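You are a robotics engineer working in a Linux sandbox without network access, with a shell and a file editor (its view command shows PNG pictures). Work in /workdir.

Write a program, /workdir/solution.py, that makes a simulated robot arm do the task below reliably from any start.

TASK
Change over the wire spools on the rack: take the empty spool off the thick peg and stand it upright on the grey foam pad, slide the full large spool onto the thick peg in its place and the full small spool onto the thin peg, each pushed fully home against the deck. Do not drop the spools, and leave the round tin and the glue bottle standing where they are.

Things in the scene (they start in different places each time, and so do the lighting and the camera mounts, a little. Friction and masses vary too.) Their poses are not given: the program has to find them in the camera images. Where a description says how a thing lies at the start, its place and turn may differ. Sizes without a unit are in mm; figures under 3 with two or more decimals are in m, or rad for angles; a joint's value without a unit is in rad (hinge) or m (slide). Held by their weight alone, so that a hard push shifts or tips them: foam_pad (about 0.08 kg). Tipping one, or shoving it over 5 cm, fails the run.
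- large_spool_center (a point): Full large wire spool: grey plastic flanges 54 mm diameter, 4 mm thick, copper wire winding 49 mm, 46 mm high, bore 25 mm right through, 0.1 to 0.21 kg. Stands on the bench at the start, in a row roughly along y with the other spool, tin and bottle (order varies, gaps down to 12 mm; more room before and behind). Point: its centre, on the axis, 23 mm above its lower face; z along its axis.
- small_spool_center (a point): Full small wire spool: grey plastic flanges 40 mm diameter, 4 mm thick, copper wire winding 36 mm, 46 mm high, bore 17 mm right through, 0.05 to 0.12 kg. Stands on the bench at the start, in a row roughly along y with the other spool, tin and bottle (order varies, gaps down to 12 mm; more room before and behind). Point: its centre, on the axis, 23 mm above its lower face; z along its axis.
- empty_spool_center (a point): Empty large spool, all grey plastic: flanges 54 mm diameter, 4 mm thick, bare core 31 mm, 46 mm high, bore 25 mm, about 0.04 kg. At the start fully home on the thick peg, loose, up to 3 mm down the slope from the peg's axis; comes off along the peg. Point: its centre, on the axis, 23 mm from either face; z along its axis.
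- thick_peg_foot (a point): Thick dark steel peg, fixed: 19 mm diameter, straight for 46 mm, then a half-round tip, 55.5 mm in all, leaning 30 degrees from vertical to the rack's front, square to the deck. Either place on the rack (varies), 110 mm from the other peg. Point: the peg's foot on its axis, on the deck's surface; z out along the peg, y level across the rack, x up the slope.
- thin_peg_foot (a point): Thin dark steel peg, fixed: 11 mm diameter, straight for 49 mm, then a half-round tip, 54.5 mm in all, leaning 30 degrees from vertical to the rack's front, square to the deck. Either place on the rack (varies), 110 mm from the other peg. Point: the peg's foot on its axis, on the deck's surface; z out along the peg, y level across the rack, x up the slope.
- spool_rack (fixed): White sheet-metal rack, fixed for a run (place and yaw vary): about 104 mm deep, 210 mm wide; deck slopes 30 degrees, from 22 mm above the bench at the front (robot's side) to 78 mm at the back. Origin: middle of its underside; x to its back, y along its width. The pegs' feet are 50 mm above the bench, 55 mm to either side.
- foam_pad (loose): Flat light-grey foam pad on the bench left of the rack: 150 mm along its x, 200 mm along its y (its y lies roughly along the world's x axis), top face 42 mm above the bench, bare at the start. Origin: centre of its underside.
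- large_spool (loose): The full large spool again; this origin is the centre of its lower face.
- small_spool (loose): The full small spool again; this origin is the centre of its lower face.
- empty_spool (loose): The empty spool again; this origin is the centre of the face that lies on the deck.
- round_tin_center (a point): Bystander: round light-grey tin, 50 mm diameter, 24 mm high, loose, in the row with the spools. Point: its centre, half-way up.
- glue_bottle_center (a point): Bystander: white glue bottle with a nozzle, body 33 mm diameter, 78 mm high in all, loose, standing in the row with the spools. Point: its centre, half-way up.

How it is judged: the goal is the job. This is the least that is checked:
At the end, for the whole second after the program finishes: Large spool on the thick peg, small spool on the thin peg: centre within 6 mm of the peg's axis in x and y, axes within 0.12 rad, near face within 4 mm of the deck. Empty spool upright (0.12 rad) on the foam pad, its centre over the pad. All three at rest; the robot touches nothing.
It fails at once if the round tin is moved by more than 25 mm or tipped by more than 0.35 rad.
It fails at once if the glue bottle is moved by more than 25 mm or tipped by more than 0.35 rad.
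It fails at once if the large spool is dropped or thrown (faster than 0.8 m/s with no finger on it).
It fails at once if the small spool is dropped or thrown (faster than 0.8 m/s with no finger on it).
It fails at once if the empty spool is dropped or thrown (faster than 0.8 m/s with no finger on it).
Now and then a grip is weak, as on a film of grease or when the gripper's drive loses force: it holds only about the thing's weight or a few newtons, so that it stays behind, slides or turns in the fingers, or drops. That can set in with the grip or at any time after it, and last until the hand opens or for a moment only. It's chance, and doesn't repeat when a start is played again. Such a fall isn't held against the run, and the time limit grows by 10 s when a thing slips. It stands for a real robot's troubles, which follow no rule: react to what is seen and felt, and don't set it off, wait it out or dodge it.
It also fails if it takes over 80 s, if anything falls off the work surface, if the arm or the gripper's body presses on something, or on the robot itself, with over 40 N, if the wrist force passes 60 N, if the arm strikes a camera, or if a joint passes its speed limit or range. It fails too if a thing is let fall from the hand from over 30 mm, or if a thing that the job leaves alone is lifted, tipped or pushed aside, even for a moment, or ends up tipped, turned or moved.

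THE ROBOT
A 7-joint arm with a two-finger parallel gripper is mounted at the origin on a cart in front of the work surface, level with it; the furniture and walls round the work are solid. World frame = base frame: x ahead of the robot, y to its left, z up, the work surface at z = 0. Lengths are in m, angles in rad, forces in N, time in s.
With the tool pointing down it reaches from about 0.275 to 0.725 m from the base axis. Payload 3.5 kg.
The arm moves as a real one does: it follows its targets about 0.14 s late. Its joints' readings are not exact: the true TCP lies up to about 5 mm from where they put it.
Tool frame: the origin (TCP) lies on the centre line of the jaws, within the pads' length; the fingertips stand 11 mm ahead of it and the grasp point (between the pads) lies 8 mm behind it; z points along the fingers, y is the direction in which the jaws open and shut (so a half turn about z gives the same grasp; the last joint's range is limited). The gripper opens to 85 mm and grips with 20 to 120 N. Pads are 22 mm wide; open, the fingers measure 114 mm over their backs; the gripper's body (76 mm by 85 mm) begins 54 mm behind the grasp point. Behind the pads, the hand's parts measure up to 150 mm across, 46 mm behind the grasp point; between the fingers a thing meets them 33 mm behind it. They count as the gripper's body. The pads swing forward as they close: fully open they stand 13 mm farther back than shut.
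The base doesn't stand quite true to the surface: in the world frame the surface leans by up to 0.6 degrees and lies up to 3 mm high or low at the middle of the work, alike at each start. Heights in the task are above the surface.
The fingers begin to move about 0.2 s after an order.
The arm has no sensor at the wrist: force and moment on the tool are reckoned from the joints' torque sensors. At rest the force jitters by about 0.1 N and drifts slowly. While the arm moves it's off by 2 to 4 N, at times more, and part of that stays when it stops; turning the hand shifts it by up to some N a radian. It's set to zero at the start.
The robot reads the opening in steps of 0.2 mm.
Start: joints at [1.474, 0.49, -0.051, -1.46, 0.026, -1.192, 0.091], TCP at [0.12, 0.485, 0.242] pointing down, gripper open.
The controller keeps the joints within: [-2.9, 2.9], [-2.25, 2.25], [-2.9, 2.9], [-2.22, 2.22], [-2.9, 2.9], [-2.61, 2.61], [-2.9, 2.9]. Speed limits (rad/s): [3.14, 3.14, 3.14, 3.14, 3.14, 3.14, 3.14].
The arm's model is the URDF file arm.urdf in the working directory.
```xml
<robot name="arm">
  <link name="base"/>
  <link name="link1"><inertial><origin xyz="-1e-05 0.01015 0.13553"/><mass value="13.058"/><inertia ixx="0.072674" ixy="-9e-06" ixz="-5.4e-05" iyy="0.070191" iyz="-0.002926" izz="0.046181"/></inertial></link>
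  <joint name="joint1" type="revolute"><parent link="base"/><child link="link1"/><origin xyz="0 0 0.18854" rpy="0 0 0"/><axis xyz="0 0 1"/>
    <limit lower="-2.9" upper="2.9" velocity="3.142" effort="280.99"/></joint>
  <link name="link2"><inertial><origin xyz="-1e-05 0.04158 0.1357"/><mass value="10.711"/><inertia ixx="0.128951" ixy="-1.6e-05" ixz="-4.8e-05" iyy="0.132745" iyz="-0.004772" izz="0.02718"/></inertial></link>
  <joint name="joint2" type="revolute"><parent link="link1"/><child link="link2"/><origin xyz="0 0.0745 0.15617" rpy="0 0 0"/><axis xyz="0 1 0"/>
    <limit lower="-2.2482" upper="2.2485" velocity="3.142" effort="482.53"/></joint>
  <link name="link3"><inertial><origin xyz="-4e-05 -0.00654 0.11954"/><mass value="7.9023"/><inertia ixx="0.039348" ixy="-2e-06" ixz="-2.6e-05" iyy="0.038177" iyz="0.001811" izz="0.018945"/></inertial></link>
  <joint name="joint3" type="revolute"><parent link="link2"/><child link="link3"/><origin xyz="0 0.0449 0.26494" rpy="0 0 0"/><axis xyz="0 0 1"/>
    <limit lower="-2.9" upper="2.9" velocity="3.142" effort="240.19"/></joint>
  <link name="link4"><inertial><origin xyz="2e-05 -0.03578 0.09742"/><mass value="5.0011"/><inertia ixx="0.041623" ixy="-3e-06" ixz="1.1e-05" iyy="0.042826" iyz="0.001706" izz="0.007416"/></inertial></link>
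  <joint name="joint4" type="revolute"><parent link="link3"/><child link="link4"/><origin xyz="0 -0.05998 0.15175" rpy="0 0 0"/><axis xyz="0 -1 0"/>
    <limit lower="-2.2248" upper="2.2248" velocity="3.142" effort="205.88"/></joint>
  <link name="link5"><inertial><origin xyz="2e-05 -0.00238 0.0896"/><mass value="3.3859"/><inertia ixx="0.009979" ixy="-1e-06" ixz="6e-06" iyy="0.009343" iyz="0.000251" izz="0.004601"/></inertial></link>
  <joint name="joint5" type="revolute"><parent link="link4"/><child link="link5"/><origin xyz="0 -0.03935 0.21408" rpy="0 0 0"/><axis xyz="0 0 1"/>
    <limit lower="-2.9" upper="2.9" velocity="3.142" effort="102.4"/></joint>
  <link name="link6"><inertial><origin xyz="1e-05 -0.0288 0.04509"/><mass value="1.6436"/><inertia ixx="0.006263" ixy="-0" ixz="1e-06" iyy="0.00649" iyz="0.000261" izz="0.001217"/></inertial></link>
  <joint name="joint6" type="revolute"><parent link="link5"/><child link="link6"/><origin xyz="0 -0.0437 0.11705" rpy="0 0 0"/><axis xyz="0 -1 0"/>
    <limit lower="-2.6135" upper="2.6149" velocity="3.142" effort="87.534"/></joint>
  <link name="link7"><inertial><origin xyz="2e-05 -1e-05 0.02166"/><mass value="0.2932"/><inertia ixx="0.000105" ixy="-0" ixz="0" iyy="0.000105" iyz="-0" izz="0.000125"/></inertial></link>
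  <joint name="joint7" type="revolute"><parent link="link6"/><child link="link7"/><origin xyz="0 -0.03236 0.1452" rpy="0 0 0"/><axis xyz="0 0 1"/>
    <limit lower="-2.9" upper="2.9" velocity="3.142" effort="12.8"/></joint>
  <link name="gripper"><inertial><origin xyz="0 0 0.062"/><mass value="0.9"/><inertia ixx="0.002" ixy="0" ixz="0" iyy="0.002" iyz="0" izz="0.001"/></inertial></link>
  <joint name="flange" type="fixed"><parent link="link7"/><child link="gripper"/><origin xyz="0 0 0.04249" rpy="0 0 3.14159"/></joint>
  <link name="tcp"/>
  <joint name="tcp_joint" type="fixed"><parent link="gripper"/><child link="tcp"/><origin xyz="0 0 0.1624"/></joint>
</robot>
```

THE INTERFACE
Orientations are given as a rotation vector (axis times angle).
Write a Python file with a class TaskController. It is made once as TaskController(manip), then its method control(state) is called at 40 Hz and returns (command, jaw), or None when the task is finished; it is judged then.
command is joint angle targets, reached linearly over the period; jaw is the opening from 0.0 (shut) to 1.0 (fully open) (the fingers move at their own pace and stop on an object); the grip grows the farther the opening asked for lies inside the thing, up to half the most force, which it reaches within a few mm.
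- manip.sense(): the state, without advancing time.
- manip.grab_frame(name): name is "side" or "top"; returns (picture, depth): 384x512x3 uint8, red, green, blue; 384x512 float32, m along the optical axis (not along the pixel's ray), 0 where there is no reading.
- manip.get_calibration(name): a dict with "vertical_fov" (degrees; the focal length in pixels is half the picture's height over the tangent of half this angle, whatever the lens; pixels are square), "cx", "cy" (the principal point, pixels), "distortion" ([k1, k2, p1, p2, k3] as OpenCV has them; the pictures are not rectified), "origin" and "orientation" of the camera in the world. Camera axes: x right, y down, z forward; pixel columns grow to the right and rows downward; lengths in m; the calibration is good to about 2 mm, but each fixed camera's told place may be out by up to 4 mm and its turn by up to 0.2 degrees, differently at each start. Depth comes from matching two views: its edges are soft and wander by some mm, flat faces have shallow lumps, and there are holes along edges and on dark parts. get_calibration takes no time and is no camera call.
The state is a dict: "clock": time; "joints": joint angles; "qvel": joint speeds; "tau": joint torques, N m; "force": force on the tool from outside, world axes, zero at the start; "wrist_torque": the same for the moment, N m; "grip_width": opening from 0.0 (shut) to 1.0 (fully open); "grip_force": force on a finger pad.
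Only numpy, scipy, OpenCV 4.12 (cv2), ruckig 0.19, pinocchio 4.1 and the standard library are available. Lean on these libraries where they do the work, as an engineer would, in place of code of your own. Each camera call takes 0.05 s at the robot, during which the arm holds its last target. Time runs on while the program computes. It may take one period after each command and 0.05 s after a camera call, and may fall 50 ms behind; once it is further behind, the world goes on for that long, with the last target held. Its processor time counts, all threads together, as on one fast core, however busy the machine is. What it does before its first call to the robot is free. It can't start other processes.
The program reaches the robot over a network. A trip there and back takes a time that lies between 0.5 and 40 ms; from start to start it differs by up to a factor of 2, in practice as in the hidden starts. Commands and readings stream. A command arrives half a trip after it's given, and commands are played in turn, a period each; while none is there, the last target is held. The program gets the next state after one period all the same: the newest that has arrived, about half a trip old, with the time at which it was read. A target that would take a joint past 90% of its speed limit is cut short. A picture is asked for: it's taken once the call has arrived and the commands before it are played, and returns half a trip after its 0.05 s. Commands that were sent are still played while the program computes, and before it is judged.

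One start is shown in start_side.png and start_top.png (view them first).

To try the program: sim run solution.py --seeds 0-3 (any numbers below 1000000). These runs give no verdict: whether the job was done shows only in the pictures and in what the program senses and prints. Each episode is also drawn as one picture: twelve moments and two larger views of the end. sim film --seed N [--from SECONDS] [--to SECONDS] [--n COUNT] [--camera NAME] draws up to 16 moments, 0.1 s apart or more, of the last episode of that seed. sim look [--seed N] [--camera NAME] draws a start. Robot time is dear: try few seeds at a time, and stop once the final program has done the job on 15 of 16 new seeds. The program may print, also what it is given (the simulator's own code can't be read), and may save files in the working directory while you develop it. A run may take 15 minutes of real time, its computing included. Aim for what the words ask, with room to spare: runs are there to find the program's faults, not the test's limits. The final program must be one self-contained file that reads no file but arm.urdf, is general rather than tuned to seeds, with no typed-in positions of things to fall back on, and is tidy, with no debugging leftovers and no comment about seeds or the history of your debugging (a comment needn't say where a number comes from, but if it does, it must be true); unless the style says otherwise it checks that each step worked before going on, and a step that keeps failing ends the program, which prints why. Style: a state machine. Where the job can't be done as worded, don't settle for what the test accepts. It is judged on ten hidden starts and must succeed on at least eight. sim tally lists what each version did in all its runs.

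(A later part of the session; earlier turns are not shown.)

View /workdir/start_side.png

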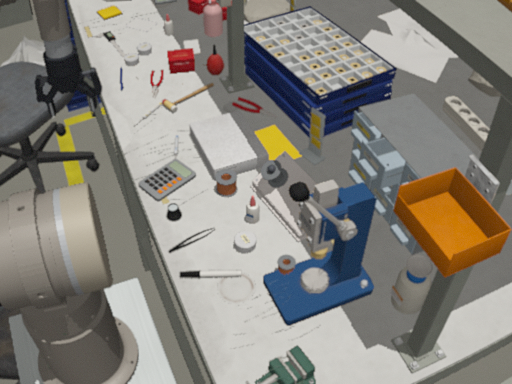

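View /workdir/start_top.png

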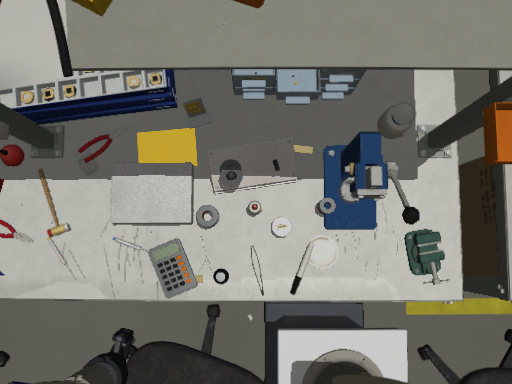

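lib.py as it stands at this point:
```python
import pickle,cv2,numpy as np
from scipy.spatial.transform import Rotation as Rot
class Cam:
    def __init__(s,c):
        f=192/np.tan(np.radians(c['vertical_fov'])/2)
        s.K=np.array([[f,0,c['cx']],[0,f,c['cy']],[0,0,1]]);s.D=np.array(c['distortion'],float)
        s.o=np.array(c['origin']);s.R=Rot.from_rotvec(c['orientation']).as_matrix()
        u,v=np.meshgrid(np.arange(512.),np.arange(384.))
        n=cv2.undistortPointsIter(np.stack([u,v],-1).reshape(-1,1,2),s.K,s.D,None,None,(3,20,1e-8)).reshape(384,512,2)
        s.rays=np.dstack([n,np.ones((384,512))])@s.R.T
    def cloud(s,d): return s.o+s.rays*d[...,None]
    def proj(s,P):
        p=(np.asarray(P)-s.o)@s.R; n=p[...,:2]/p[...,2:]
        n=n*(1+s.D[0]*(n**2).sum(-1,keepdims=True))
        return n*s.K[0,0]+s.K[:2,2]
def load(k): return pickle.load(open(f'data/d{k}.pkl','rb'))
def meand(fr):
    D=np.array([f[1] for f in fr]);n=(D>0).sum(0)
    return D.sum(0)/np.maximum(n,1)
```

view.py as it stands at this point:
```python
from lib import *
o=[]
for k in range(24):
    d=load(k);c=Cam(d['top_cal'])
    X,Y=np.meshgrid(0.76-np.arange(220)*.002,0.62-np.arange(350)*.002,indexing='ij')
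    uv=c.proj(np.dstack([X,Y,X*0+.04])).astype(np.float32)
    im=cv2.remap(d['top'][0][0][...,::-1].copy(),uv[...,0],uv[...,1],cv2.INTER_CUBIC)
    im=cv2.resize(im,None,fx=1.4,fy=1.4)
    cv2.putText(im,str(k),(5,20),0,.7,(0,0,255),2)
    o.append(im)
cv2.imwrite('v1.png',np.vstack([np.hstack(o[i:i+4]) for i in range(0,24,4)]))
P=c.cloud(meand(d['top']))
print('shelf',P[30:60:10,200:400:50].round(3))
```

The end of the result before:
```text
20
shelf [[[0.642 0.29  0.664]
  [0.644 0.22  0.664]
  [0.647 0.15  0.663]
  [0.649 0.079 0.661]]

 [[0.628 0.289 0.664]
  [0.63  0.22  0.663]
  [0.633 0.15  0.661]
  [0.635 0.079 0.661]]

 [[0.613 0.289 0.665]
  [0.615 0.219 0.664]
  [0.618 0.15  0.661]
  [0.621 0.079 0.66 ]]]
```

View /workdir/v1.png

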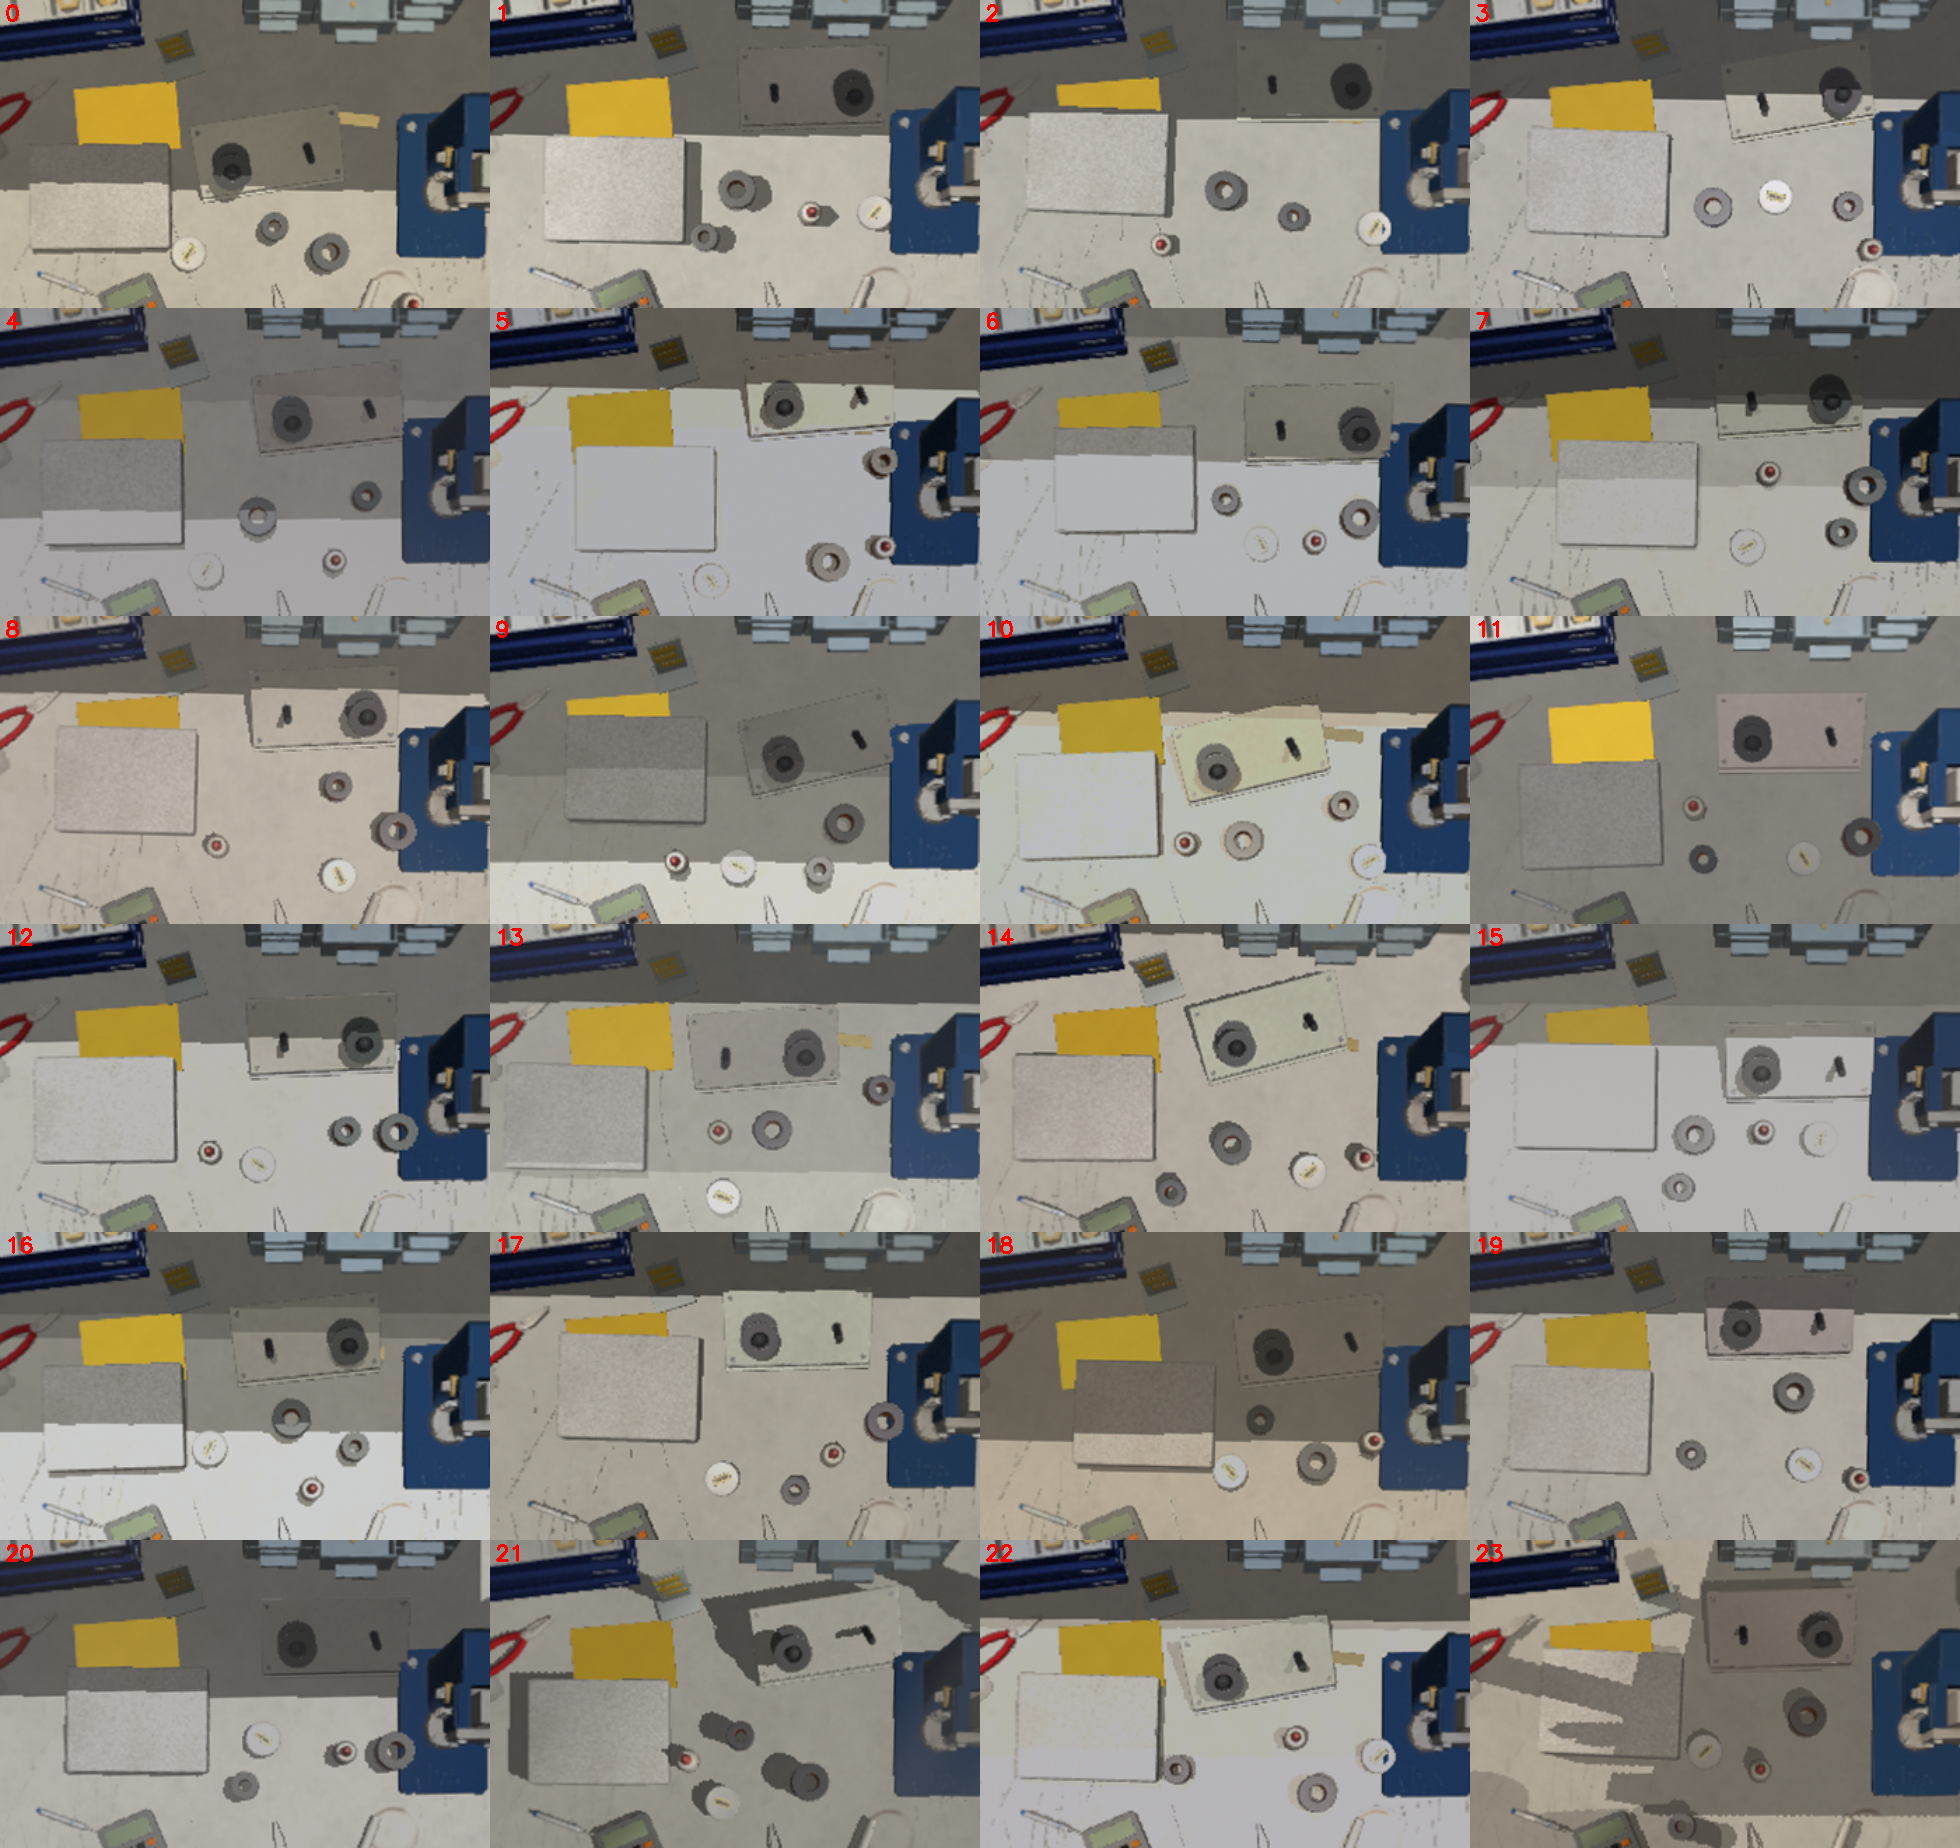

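```bash
cd /workdir; cat > t1.py <<'E'
from lib import *
for k in range(24):
    d=load(k);c=Cam(d['top_cal']);z=meand(d['top']);P=c.cloud(z)
    m=(z>0)&(P[...,0]>.25)&(P[...,0]<.72)&(P[...,1]>-.1)&(P[...,1]<.65)&(abs(P[...,2])<.02)
    Q=P[m];A=np.c_[Q[:,0]-.5,Q[:,1]-.25,np.ones(len(Q))];w=np.ones(len(Q),bool)
    for t in (.008,.005,.004,.003):
        p=np.linalg.lstsq(A[w],Q[w,2],rcond=None)[0];r=Q[:,2]-A@p;w=abs(r)<t
    # fixed marks: black knob white cap
    im=d['top'][0][0].astype(float)
    X,Y=np.meshgrid(0.25+np.arange(70)*.001,0.265+np.arange(70)*.001,indexing='ij')
    uv=c.proj(np.dstack([X,Y,X*0+.015])).astype(np.float32)
    g=cv2.remap(im.mean(2),uv[...,0],uv[...,1],cv2.INTER_LINEAR);mm=g<35
    print(k,(p*1000).round(1),r[w].std().round(4),(X[mm].mean()*1000).round(1),(Y[mm].mean()*1000).round(1))
E
python3 t1.py
cat > view.py <<'E'
from lib import *
o=[]
for k in range(24):
    d=load(k);c=Cam(d['top_cal'])
    X,Y=np.meshgrid(0.70-np.arange(400)*.0005,0.34-np.arange(600)*.0005,indexing='ij')
    uv=c.proj(np.dstack([X,Y,X*0+.06])).astype(np.float32)
    im=np.mean([f[0] for f in d['top']],0)[...,::-1]
    im=cv2.remap((255*(im/255)**.6).astype(np.uint8),uv[...,0],uv[...,1],cv2.INTER_NEAREST)
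    cv2.putText(im,str(k),(5,20),0,.7,(0,0,255),2)
    o.append(im)
o=[o[i] for i in (0,1,3,5,7,8,13,15,18,20,21,23)]
cv2.imwrite('v1.png',np.vstack([np.hstack(o[i:i+3]) for i in range(0,12,3)]))
E
python3 view.py
```

View /workdir/v1.png

```text
0 [-0.8 12.2  4.4] 0.0016 281.5 303.3
1 [ 0.8 11.5 -5.2] 0.0016 287.5 297.5
2 [ 0.6 12.5 -4. ] 0.0016 287.0 298.5
3 [-0.1  7.7 -1.4] 0.0016 285.0 294.0
4 [1.7 8.9 1.1] 0.0016 nan nan
5 [-1.7 10.4  0.1] 0.0016 282.7 298.2
6 [-1.3  8.8 -4. ] 0.0015 280.7 298.9
7 [5.6 9.5 2.7] 0.0016 285.6 298.0
8 [ 2.7 14.9 -3.3] 0.0016 nan nan
9 [ 0.1  9.2 -4.3] 0.0016 287.8 299.6
10 [-0.7 11.5  6.1] 0.0016 282.4 297.4
11 [-2.4 11.   4.7] 0.0016 277.2 296.9
12 [ 0.8 12.1 -2.7] 0.0016 284.2 300.0
13 [ 0.7 12.2  1.2] 0.0016 nan nan
14 [ 0.3 10.6  2.7] 0.0016 281.4 301.6
15 [ 0.  11.3  1.9] 0.0016 nan nan
16 [0.7 7.7 5.6] 0.0016 281.5 294.6
17 [ 1.7 11.  -1. ] 0.0016 284.6 301.6
18 [-0.3  9.2 -5.5] 0.0016 nan nan
19 [ 6.9 11.6 -5.4] 0.0016 nan nan
20 [ 0.3 12.8  1. ] 0.0016 nan nan
21 [-1.1  8.6  3.4] 0.0016 282.6 295.1
22 [ 4.4 11.3  0.5] 0.0016 283.8 296.7
23 [ 1.4 12.   7.6] 0.0016 284.5 294.3
/workdir/t1.py:13: RuntimeWarning: Mean of empty slice.
  print(k,(p*1000).round(1),r[w].std().round(4),(X[mm].mean()*1000).round(1),(Y[mm].mean()*1000).round(1))
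numpy/_core/_methods.py:144: RuntimeWarning: invalid value encountered in scalar divide
  ret = ret.dtype.type(ret / rcount)
```

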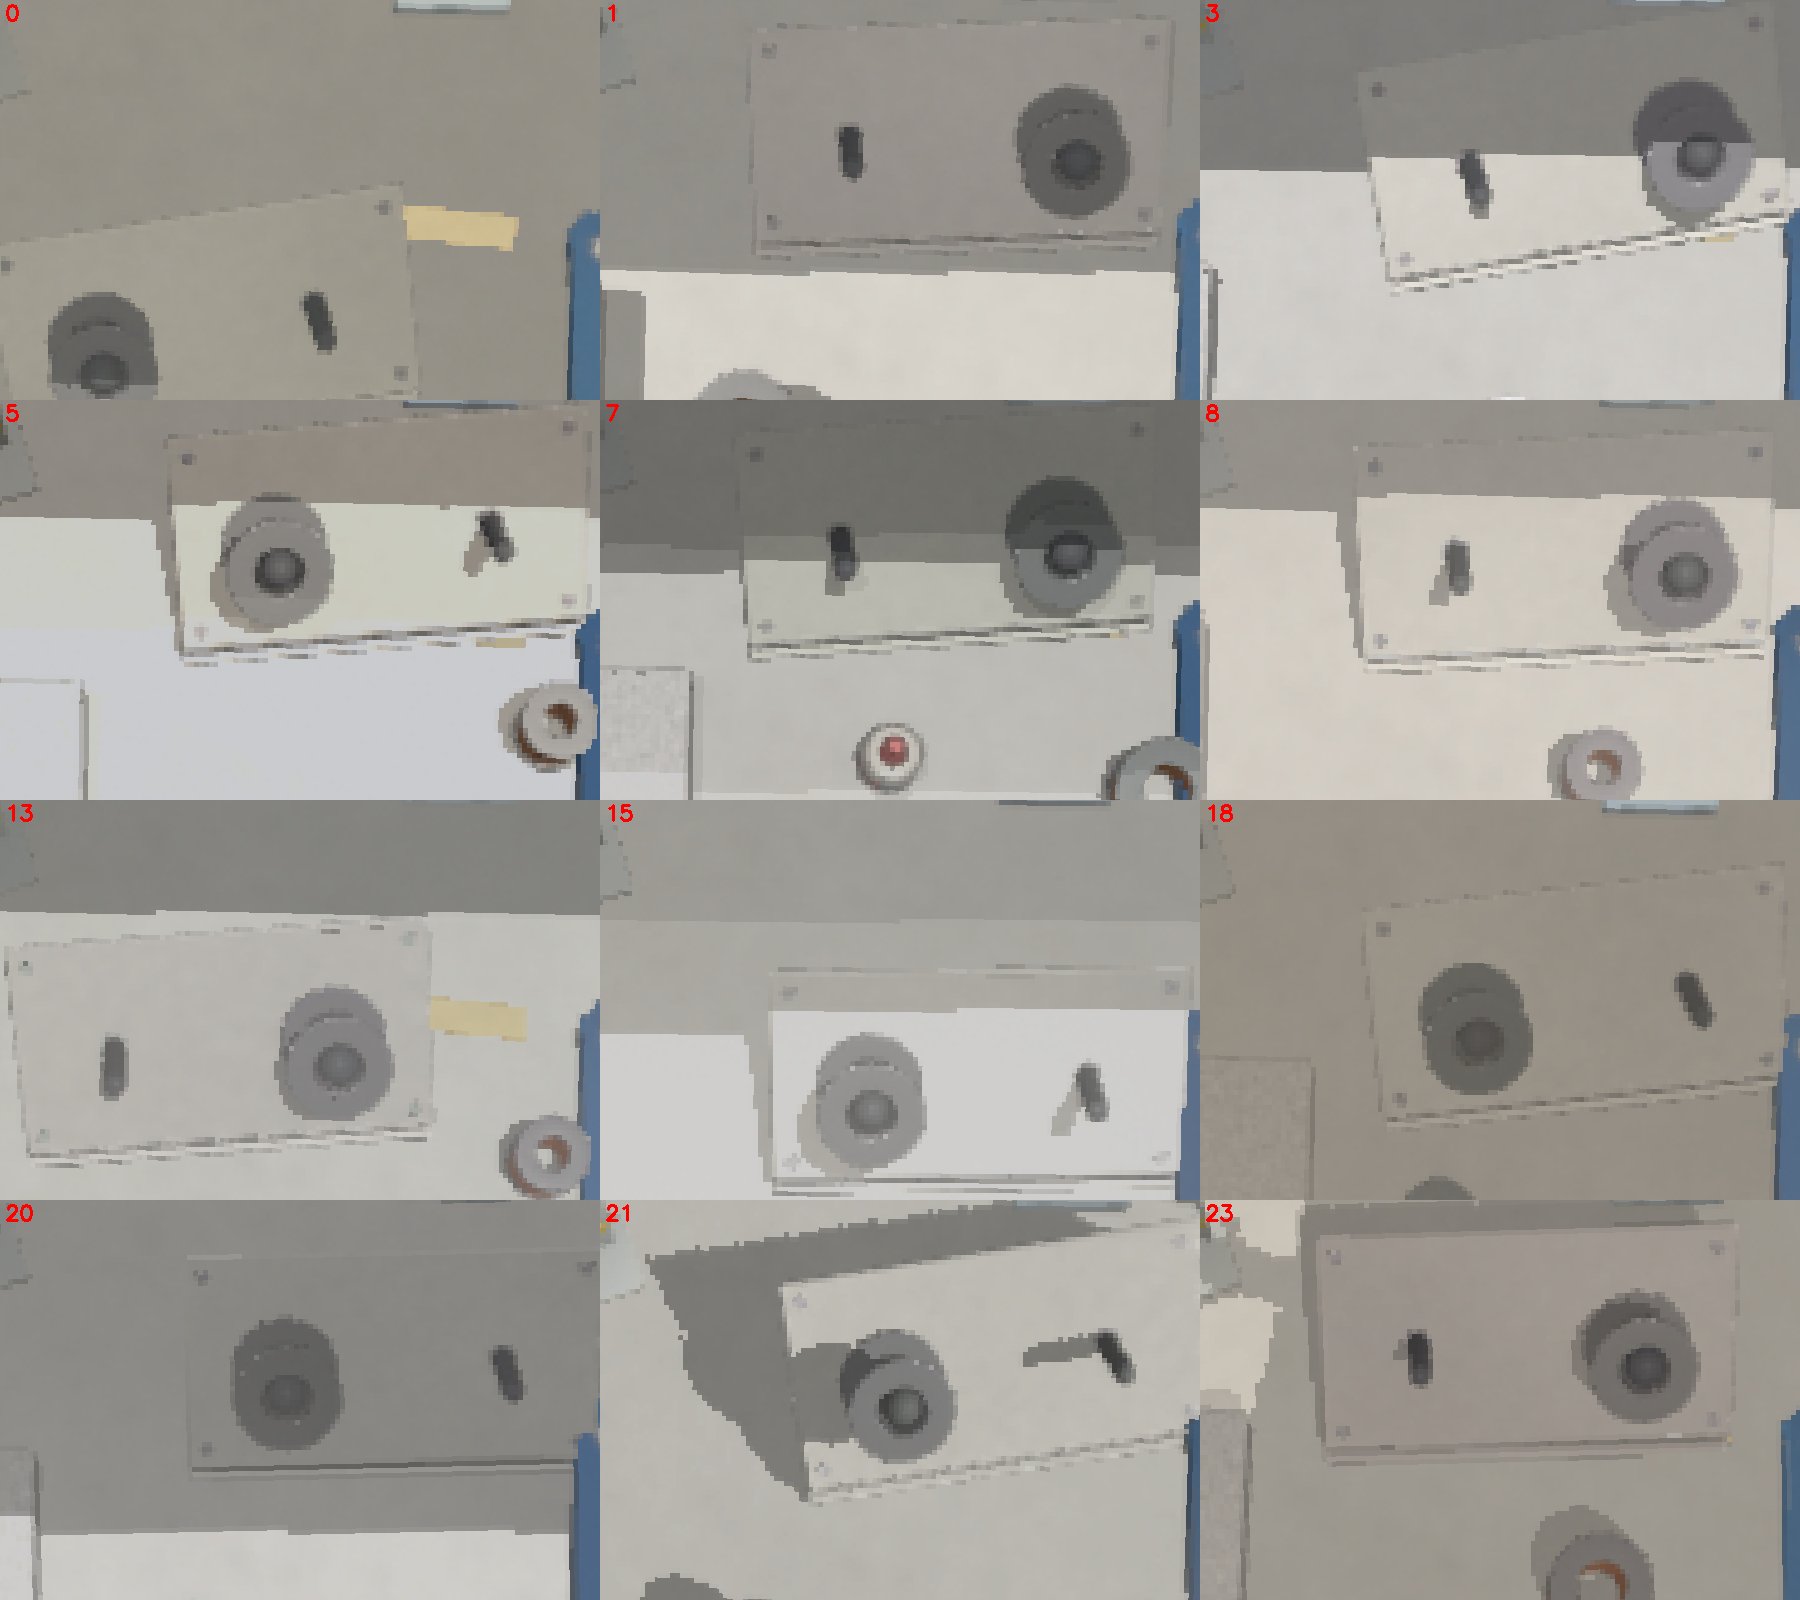

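```bash
cd /workdir; cat > p_vision.py <<'E'
"""Change over the wire spools on the rack."""
from dataclasses import dataclass
from enum import Enum, auto

import cv2
import numpy as np
import pinocchio as pin
from scipy import ndimage
from scipy.spatial import cKDTree
from scipy.spatial.transform import Rotation

cv2.setNumThreads(1)

MM = 1e-3
DT = 0.025
EX, EY, EZ = np.eye(3)


# ---------------------------------------------------------------- the things

@dataclass(frozen=True)
class Spool:
    name: str
    radius: float       # of the flanges
    core: float         # radius between the flanges
    bore: float
    peg: str


@dataclass(frozen=True)
class Peg:
    radius: float
    length: float


LARGE = Spool("large spool", 27 * MM, 24.5 * MM, 12.5 * MM, "thick")
SMALL = Spool("small spool", 20 * MM, 18 * MM, 8.5 * MM, "thin")
EMPTY = Spool("empty spool", 27 * MM, 15.5 * MM, 12.5 * MM, "thick")
PEGS = {"thick": Peg(9.5 * MM, 55.5 * MM), "thin": Peg(5.5 * MM, 54.5 * MM)}
SPOOL_HEIGHT = 46 * MM
SLOPE = np.radians(30)
RACK_HALF = np.array([52, 105]) * MM
PEG_HEIGHT, PEG_SIDE = 50 * MM, 55 * MM
PAD_HALF, PAD_HEIGHT = np.array([75, 100]) * MM, 42 * MM
TIN_RADIUS, TIN_HEIGHT = 25 * MM, 24 * MM
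BOTTLE_RADIUS, BOTTLE_HEIGHT = 16.5 * MM, 78 * MM


class Failure(Exception):
    """The job cannot go on; the message says why."""


def rot(axis, angle):
    return pin.exp3(np.asarray(axis, float) * angle)


def unit(v):
    return v / np.linalg.norm(v)


def circle(centre, radius, frame=np.eye(3), n=48):
    a = np.linspace(0, 2 * np.pi, n, endpoint=False)
    return centre + radius * np.c_[np.cos(a), np.sin(a)] @ frame[:, :2].T


@dataclass
class Rack:
    centre: np.ndarray
    yaw: float
    thick_side: int     # +1 if the thick peg is on the rack's left

    @property
    def frame(self):
        """Columns: up the slope, across the rack, out along the pegs."""
        return rot(EZ, self.yaw) @ rot(EY, -SLOPE)

    def foot(self, peg):
        side = self.thick_side if peg == "thick" else -self.thick_side
        return np.r_[self.centre, PEG_HEIGHT] + side * PEG_SIDE * self.frame[:, 1]

    def set_feet(self, thick, thin):
        across = (thick - thin) * self.thick_side
        self.centre = (thick + thin)[:2] / 2
        self.yaw = np.arctan2(-across[0], across[1])


# -------------------------------------------------------------------- vision
# Everything is reckoned in the bench frame: the world frame, levelled on the bench.

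CELL = 2.5 * MM
MAP_LOW, MAP_SHAPE = np.array([0.2, -0.3]), (232, 400)      # the bench within the arm's reach


class Camera:
    def __init__(self, cal):
        self.focal = 192 / np.tan(np.radians(cal["vertical_fov"]) / 2)
        self.K = np.array([[self.focal, 0, cal["cx"]], [0, self.focal, cal["cy"]], [0, 0, 1]])
        self.distortion = np.array(cal["distortion"], float)
        self.origin = np.array(cal["origin"], float)
        self.R = pin.exp3(np.array(cal["orientation"], float))
        self.grid = self.unproject(np.dstack(np.meshgrid(np.arange(512.0), np.arange(384.0))))

    def unproject(self, pixels):
        xy = cv2.undistortPoints(pixels.reshape(-1, 1, 2), self.K, self.distortion).reshape(pixels.shape)
        return np.concatenate([xy, np.ones_like(xy[..., :1])], -1)

    def project(self, points):
        local = (np.reshape(points, (-1, 3)) - self.origin) @ self.R
        uv = cv2.projectPoints(local, np.zeros(3), np.zeros(3), self.K, self.distortion)[0]
        return uv.reshape(np.shape(points)[:-1] + (2,))

    def shifted(self, point, pixel_shift):
        """The point at the same height whose image lies pixel_shift from that of this one."""
        ray = self.R @ self.unproject(self.project(point) + pixel_shift)
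        return self.origin + ray * (point[2] - self.origin[2]) / ray[2]

    def cloud(self, depth):
        seen = depth > 0
        return self.origin + (self.grid[seen] * depth[seen, None]) @ self.R.T

    def level(self, depth):
        """Fit the bench's plane, move the camera into the bench frame and return that frame."""
        points = self.cloud(depth)[::3]
        extent = CELL * np.array(MAP_SHAPE)
        middle = np.r_[MAP_LOW + extent / 2, 0]
        points = points[np.all(np.abs(points - middle) < np.r_[extent / 2, 25 * MM], 1)] - middle
        if len(points) < 2000:
            raise Failure("the top camera does not show the bench")
        A = np.c_[points[:, :2], np.ones(len(points))]
        plane = np.array([0, 0, np.median(points[:, 2])])
        for band in np.array([10, 6, 4, 3, 3]) * MM:
            near = np.abs(points[:, 2] - A @ plane) < band
            plane = np.linalg.lstsq(A[near], points[near, 2], rcond=None)[0]
        lean = pin.exp3(np.array([plane[1], -plane[0], 0]))
        bench = pin.SE3(lean, middle - lean @ middle)
        self.origin = bench.actInv(self.origin - plane[2] * EZ)
        self.R = lean.T @ self.R
        return bench


def merge_frames(frames):
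    """Mean picture and mean depth; a pixel needs a reading in half the frames."""
    depths = np.array([depth for _, depth in frames])
    count = (depths > 0).sum(0)
    depth = np.where(2 * count >= len(frames), depths.sum(0) / np.maximum(count, 1), 0)
    return np.mean([picture for picture, _ in frames], 0, dtype=np.float32), depth


def cell_centres(half):
    """Coordinates of the cells of a square template."""
    axis = CELL * np.arange(-round(half / CELL), round(half / CELL) + 1)
    return np.meshgrid(axis, axis, indexing="ij")


def turned(x, y, yaw):
    return x * np.cos(yaw) + y * np.sin(yaw), y * np.cos(yaw) - x * np.sin(yaw)


class View:
    """A look through the top camera: heights find things roughly, outlines in the picture exactly."""

    def __init__(self, camera, picture, depth):
        self.camera = camera
        self.shade = cv2.GaussianBlur(np.log(picture + 12), (0, 0), 0.5)
        points = camera.cloud(depth)
        cells = np.round((points[:, :2] - MAP_LOW) / CELL).astype(int)
        inside = np.all((cells >= 0) & (cells < MAP_SHAPE), 1) & (points[:, 2] > -0.02)
        self.points = points[inside]
        low = inside & (points[:, 2] < 0.4)
        index = np.ravel_multi_index(cells[low].T, MAP_SHAPE)
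        total, count = (
            cv2.GaussianBlur(np.bincount(index, w, np.prod(MAP_SHAPE)).reshape(MAP_SHAPE), (0, 0), 0.6)
            for w in (np.minimum(points[low, 2], 0.12), np.ones(len(index))))
        nearest = ndimage.distance_transform_edt(count < 0.1, return_distances=False, return_indices=True)
        self.height = (total / np.maximum(count, 1e-6))[tuple(nearest)].astype(np.float32)

    def misfit(self, shape, weight):
        """RMS difference between the height map and a template centred on each cell."""
        shape = cv2.GaussianBlur(shape.astype(np.float32), (0, 0), 1.3)
        weight = (weight / weight.sum()).astype(np.float32)
        square = (cv2.filter2D(self.height ** 2, -1, weight) - 2 * cv2.filter2D(self.height, -1, weight * shape)
                  + np.sum(weight * shape ** 2))
        return np.sqrt(np.maximum(square, 0))

    def best(self, misfit):
        cell = np.unravel_index(np.argmin(misfit), misfit.shape)
        return float(misfit[cell]), MAP_LOW + CELL * np.array(cell)

    def sample(self, pixels):
        flat = pixels.reshape(len(pixels), -1, 2)
        return np.stack([ndimage.map_coordinates(self.shade[..., c], [flat[..., 1], flat[..., 0]], order=1)
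                         for c in range(3)], -1).reshape(pixels.shape[:-1] + (3,))

    def outline(self, points):
        """Evenly spaced pixels on the convex outline of the points, and the outward normals."""
        hull = cv2.convexHull(self.camera.project(points).astype(np.float32))[:, 0].astype(float)
        hull = np.r_[hull, hull[:1]]
        along = np.r_[0, np.cumsum(np.linalg.norm(np.diff(hull, axis=0), axis=1))]
        steps = np.linspace(0, along[-1], int(along[-1]) + 8, endpoint=False)
        pixels = np.c_[np.interp(steps, along, hull[:, 0]), np.interp(steps, along, hull[:, 1])]
        tangent = np.roll(pixels, -1, 0) - np.roll(pixels, 1, 0)
        normals = tangent[:, ::-1] * [1, -1] / np.linalg.norm(tangent, axis=1, keepdims=True)
        return pixels, normals * np.sign(np.sum(normals * (pixels - pixels.mean(0))))

    def snap(self, anchor, outlines, reach, dark):
        """Slide outlines onto the picture's edges. Returns the moved anchor and the edges' strength."""
        pixels, normals = (np.concatenate(part) for part in zip(*map(self.outline, outlines)))
        shift = np.zeros(2)
        for span, step in ((reach, 0.5), (0.5, 0.1)):
            axis = np.arange(-span, span + step / 2, step)
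            shifts = shift + np.dstack(np.meshgrid(axis, axis)).reshape(-1, 2)
            at = pixels + shifts[:, None]
            change = self.sample(at + 0.6 * normals) - self.sample(at - 0.6 * normals)
            edge = np.maximum(change.mean(-1), 0) if dark else np.abs(change).mean(-1)
            strength = np.sqrt(edge + 0.01).mean(1)
            shift = shifts[np.argmax(strength)]
        return self.camera.shifted(anchor, shift), strength.max() ** 2 - 0.01

    def find_peg(self, rack, name, reach=4):
        peg, foot, frame = PEGS[name], rack.foot(name), rack.frame
        cap = foot + (peg.length - peg.radius) * frame[:, 2]
        rings = [circle(cap + peg.radius * np.sin(a) * frame[:, 2], peg.radius * np.cos(a), frame)
                 for a in np.linspace(0, 1.5, 6)]
        return self.snap(foot, [np.concatenate(rings + [circle(foot, peg.radius, frame)])], reach, dark=True)

    def find_on_peg(self, foot, frame, spool, reach=4):
        """Centre of the near face of a spool that is home on a peg."""
        rims = [circle(foot + h * frame[:, 2], spool.radius, frame) for h in (0, SPOOL_HEIGHT)]
        return self.snap(foot, [np.concatenate(rims)], reach, dark=True)

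    def find_rack(self):
        """The rack, and the centre of the empty spool's near face."""
        grid, fits = cell_centres(0.13), []
        for yaw in np.radians(np.arange(-40, 41, 4)):
            x, y = turned(*grid, yaw)
            deck = (np.abs(x) < RACK_HALF[0]) & (np.abs(y) < RACK_HALF[1])
            weight = (np.abs(x) < RACK_HALF[0] + 0.012) & (np.abs(y) < RACK_HALF[1] + 0.012)
            for side in (1, -1):
                on_spool = np.hypot((x + 0.025) / np.cos(SLOPE), y - side * PEG_SIDE) < EMPTY.radius
                shape = deck * (PEG_HEIGHT + x * np.tan(SLOPE)) + on_spool * SPOOL_HEIGHT / np.cos(SLOPE)
                fits.append(self.best(self.misfit(shape, weight)) + (yaw, side))
        misfit, *pose = min(fits, key=lambda fit: fit[0])
        if misfit > 16 * MM:
            raise Failure("the rack with the empty spool is not in view")
        rack = Rack(*pose)
        for reach in (5, 1.5):
            sag = -2.5 * MM * rack.frame[:, 0]
            empty, _ = self.find_on_peg(rack.foot("thick") + sag, rack.frame, EMPTY, reach)
            thin, _ = self.find_peg(rack, "thin", reach)
            rack.set_feet(empty - sag, thin)
        if abs(np.linalg.norm(empty - sag - thin) - 2 * PEG_SIDE) > 4 * MM:
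            raise Failure("the pegs cannot be made out")
        return rack, empty

    def find_pad(self):
        grid, fits = cell_centres(0.14), []
        for yaw in np.radians(np.arange(-90, 90, 6)):
            x, y = turned(*grid, yaw)
            beyond = np.maximum(np.abs(x) - PAD_HALF[0], np.abs(y) - PAD_HALF[1])
            fits.append(self.best(self.misfit(PAD_HEIGHT * (beyond < 0), beyond < 0.012)) + (yaw,))
        misfit, centre, yaw = min(fits, key=lambda fit: fit[0])
        if misfit > 12 * MM:
            raise Failure("the foam pad is not in view")
        return centre, yaw

    def round_misfit(self, radius, height, bore=0.0, floor=0.0):
        r = np.hypot(*cell_centres(radius + 0.012))
        weight = (r < radius) + 0.5 * (r >= radius) * (r < radius + 0.01)
        return self.misfit(floor + height * ((r < radius) & (r >= bore)), weight)

    def find_upright(self, spool, xy, floor=0.0):
        """Centre of the lower face of an upright spool that stands near xy."""
        top = np.r_[xy, floor + SPOOL_HEIGHT]
        top, strength = self.snap(top, [circle(top, spool.radius), circle(top, spool.bore)], 2.5, dark=False)
        return top - SPOOL_HEIGHT * EZ, strength
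E
cat > t2.py <<'E'
from p_vision import *
import pickle,time,sys
o=[]
for k in range(24):
    d=pickle.load(open(f'data/d{k}.pkl','rb'));t=time.process_time()
    c=Camera(d['top_cal']);pic,dep=merge_frames(d['top']);c.level(dep);v=View(c,pic,dep);t1=time.process_time()
    rack,e=v.find_rack();pad=v.find_pad();t2=time.process_time()
    s=f"{k} {t1-t:.2f} {t2-t1:.2f} {rack.centre.round(3)} {np.degrees(rack.yaw):.1f} sep {np.linalg.norm(e-v.find_peg(rack,'thin')[0])*1e3:.1f} {pad[0]} {np.degrees(pad[1]):.0f}|"
    im=cv2.resize((255*(pic[...,::-1]/255)**.6).astype(np.uint8),None,fx=4,fy=4,interpolation=0)
    def dr(P,col=(0,0,255)):
        for p in c.project(P): cv2.circle(im,tuple(np.round((p+.5)*4-.5).astype(int)),0,col,1)
    for h in (0,.046): dr(circle(e+h*rack.frame[:,2],.027,rack.frame))
    for h in (0,.049): dr(circle(rack.foot('thin')+h*rack.frame[:,2],.0055,rack.frame,16))
    for nm,a in (('L',(.027,.046,.0125)),('S',(.02,.046,.0085)),('T',(.025,.024)),('B',(.0165,.055))):
        m=v.round_misfit(*a);f,xy=v.best(m)
        ij=np.round((xy-MAP_LOW)/CELL).astype(int);m[max(0,ij[0]-8):ij[0]+9,ij[1]-8:ij[1]+9]=1
        s+=f" {nm} {f*1e3:.1f}/{m.min()*1e3:.1f}"
        if nm in 'LS':
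            p,st=v.find_upright(LARGE if nm=='L' else SMALL,xy);s+=f" {((p[:2]-xy)*1e3).round(0)} {st:.2f}"
            dr(circle(p+.046*EZ,a[0]));dr(circle(p+.046*EZ,a[2],n=20))
        else: dr(circle(np.r_[xy,a[1]],a[0]),(0,255,0) if nm=='T' else (255,0,0))
    print(s)
    u=((c.project(np.array([.52,.19,.04]))+.5)*4).astype(int)
    o.append(im[u[1]-280:u[1]+310,u[0]-310:u[0]+310])
for j in range(2): cv2.imwrite(f'v{j+1}.png',np.vstack([np.hstack(o[i:i+3]) for i in range(12*j,12*j+12,3)]))
E
python3 t2.py
```

```text
0 0.23 1.99 [0.541 0.238] 9.5 sep 109.1 [0.4825 0.4825] 0| L 7.3/17.2 [-1.  1.] 0.23 S 7.2/12.2 [-2. -1.] 0.21 T 4.3/5.0 B 9.4/17.1
Traceback (most recent call last):
  File "/workdir/t2.py", line 7, in <module>
    rack,e=v.find_rack();pad=v.find_pad();t2=time.process_time()
           ~~~~~~~~~~~^^
  File "/workdir/p_vision.py", line 244, in find_rack
    raise Failure("the rack with the empty spool is not in view")
p_vision.Failure: the rack with the empty spool is not in view
```

```bash
cd /workdir; cat > t3.py <<'E'
from p_vision import *
import pickle
o=[]
for k in (0,1,2,3,5,8):
    d=pickle.load(open(f'data/d{k}.pkl','rb'))
    c=Camera(d['top_cal']);pic,dep=merge_frames(d['top']);c.level(dep);v=View(c,pic,dep)
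    o.append(cv2.resize(cv2.applyColorMap(np.clip((v.height[::-1,::-1]+.005)/.125*255,0,255).astype(np.uint8),cv2.COLORMAP_TURBO),None,fx=2.4,fy=2.4,interpolation=0))
cv2.imwrite('v1.png',np.vstack([np.hstack(o[i:i+2]) for i in range(0,6,2)]))
E
python3 t3.py
```

View /workdir/v1.png

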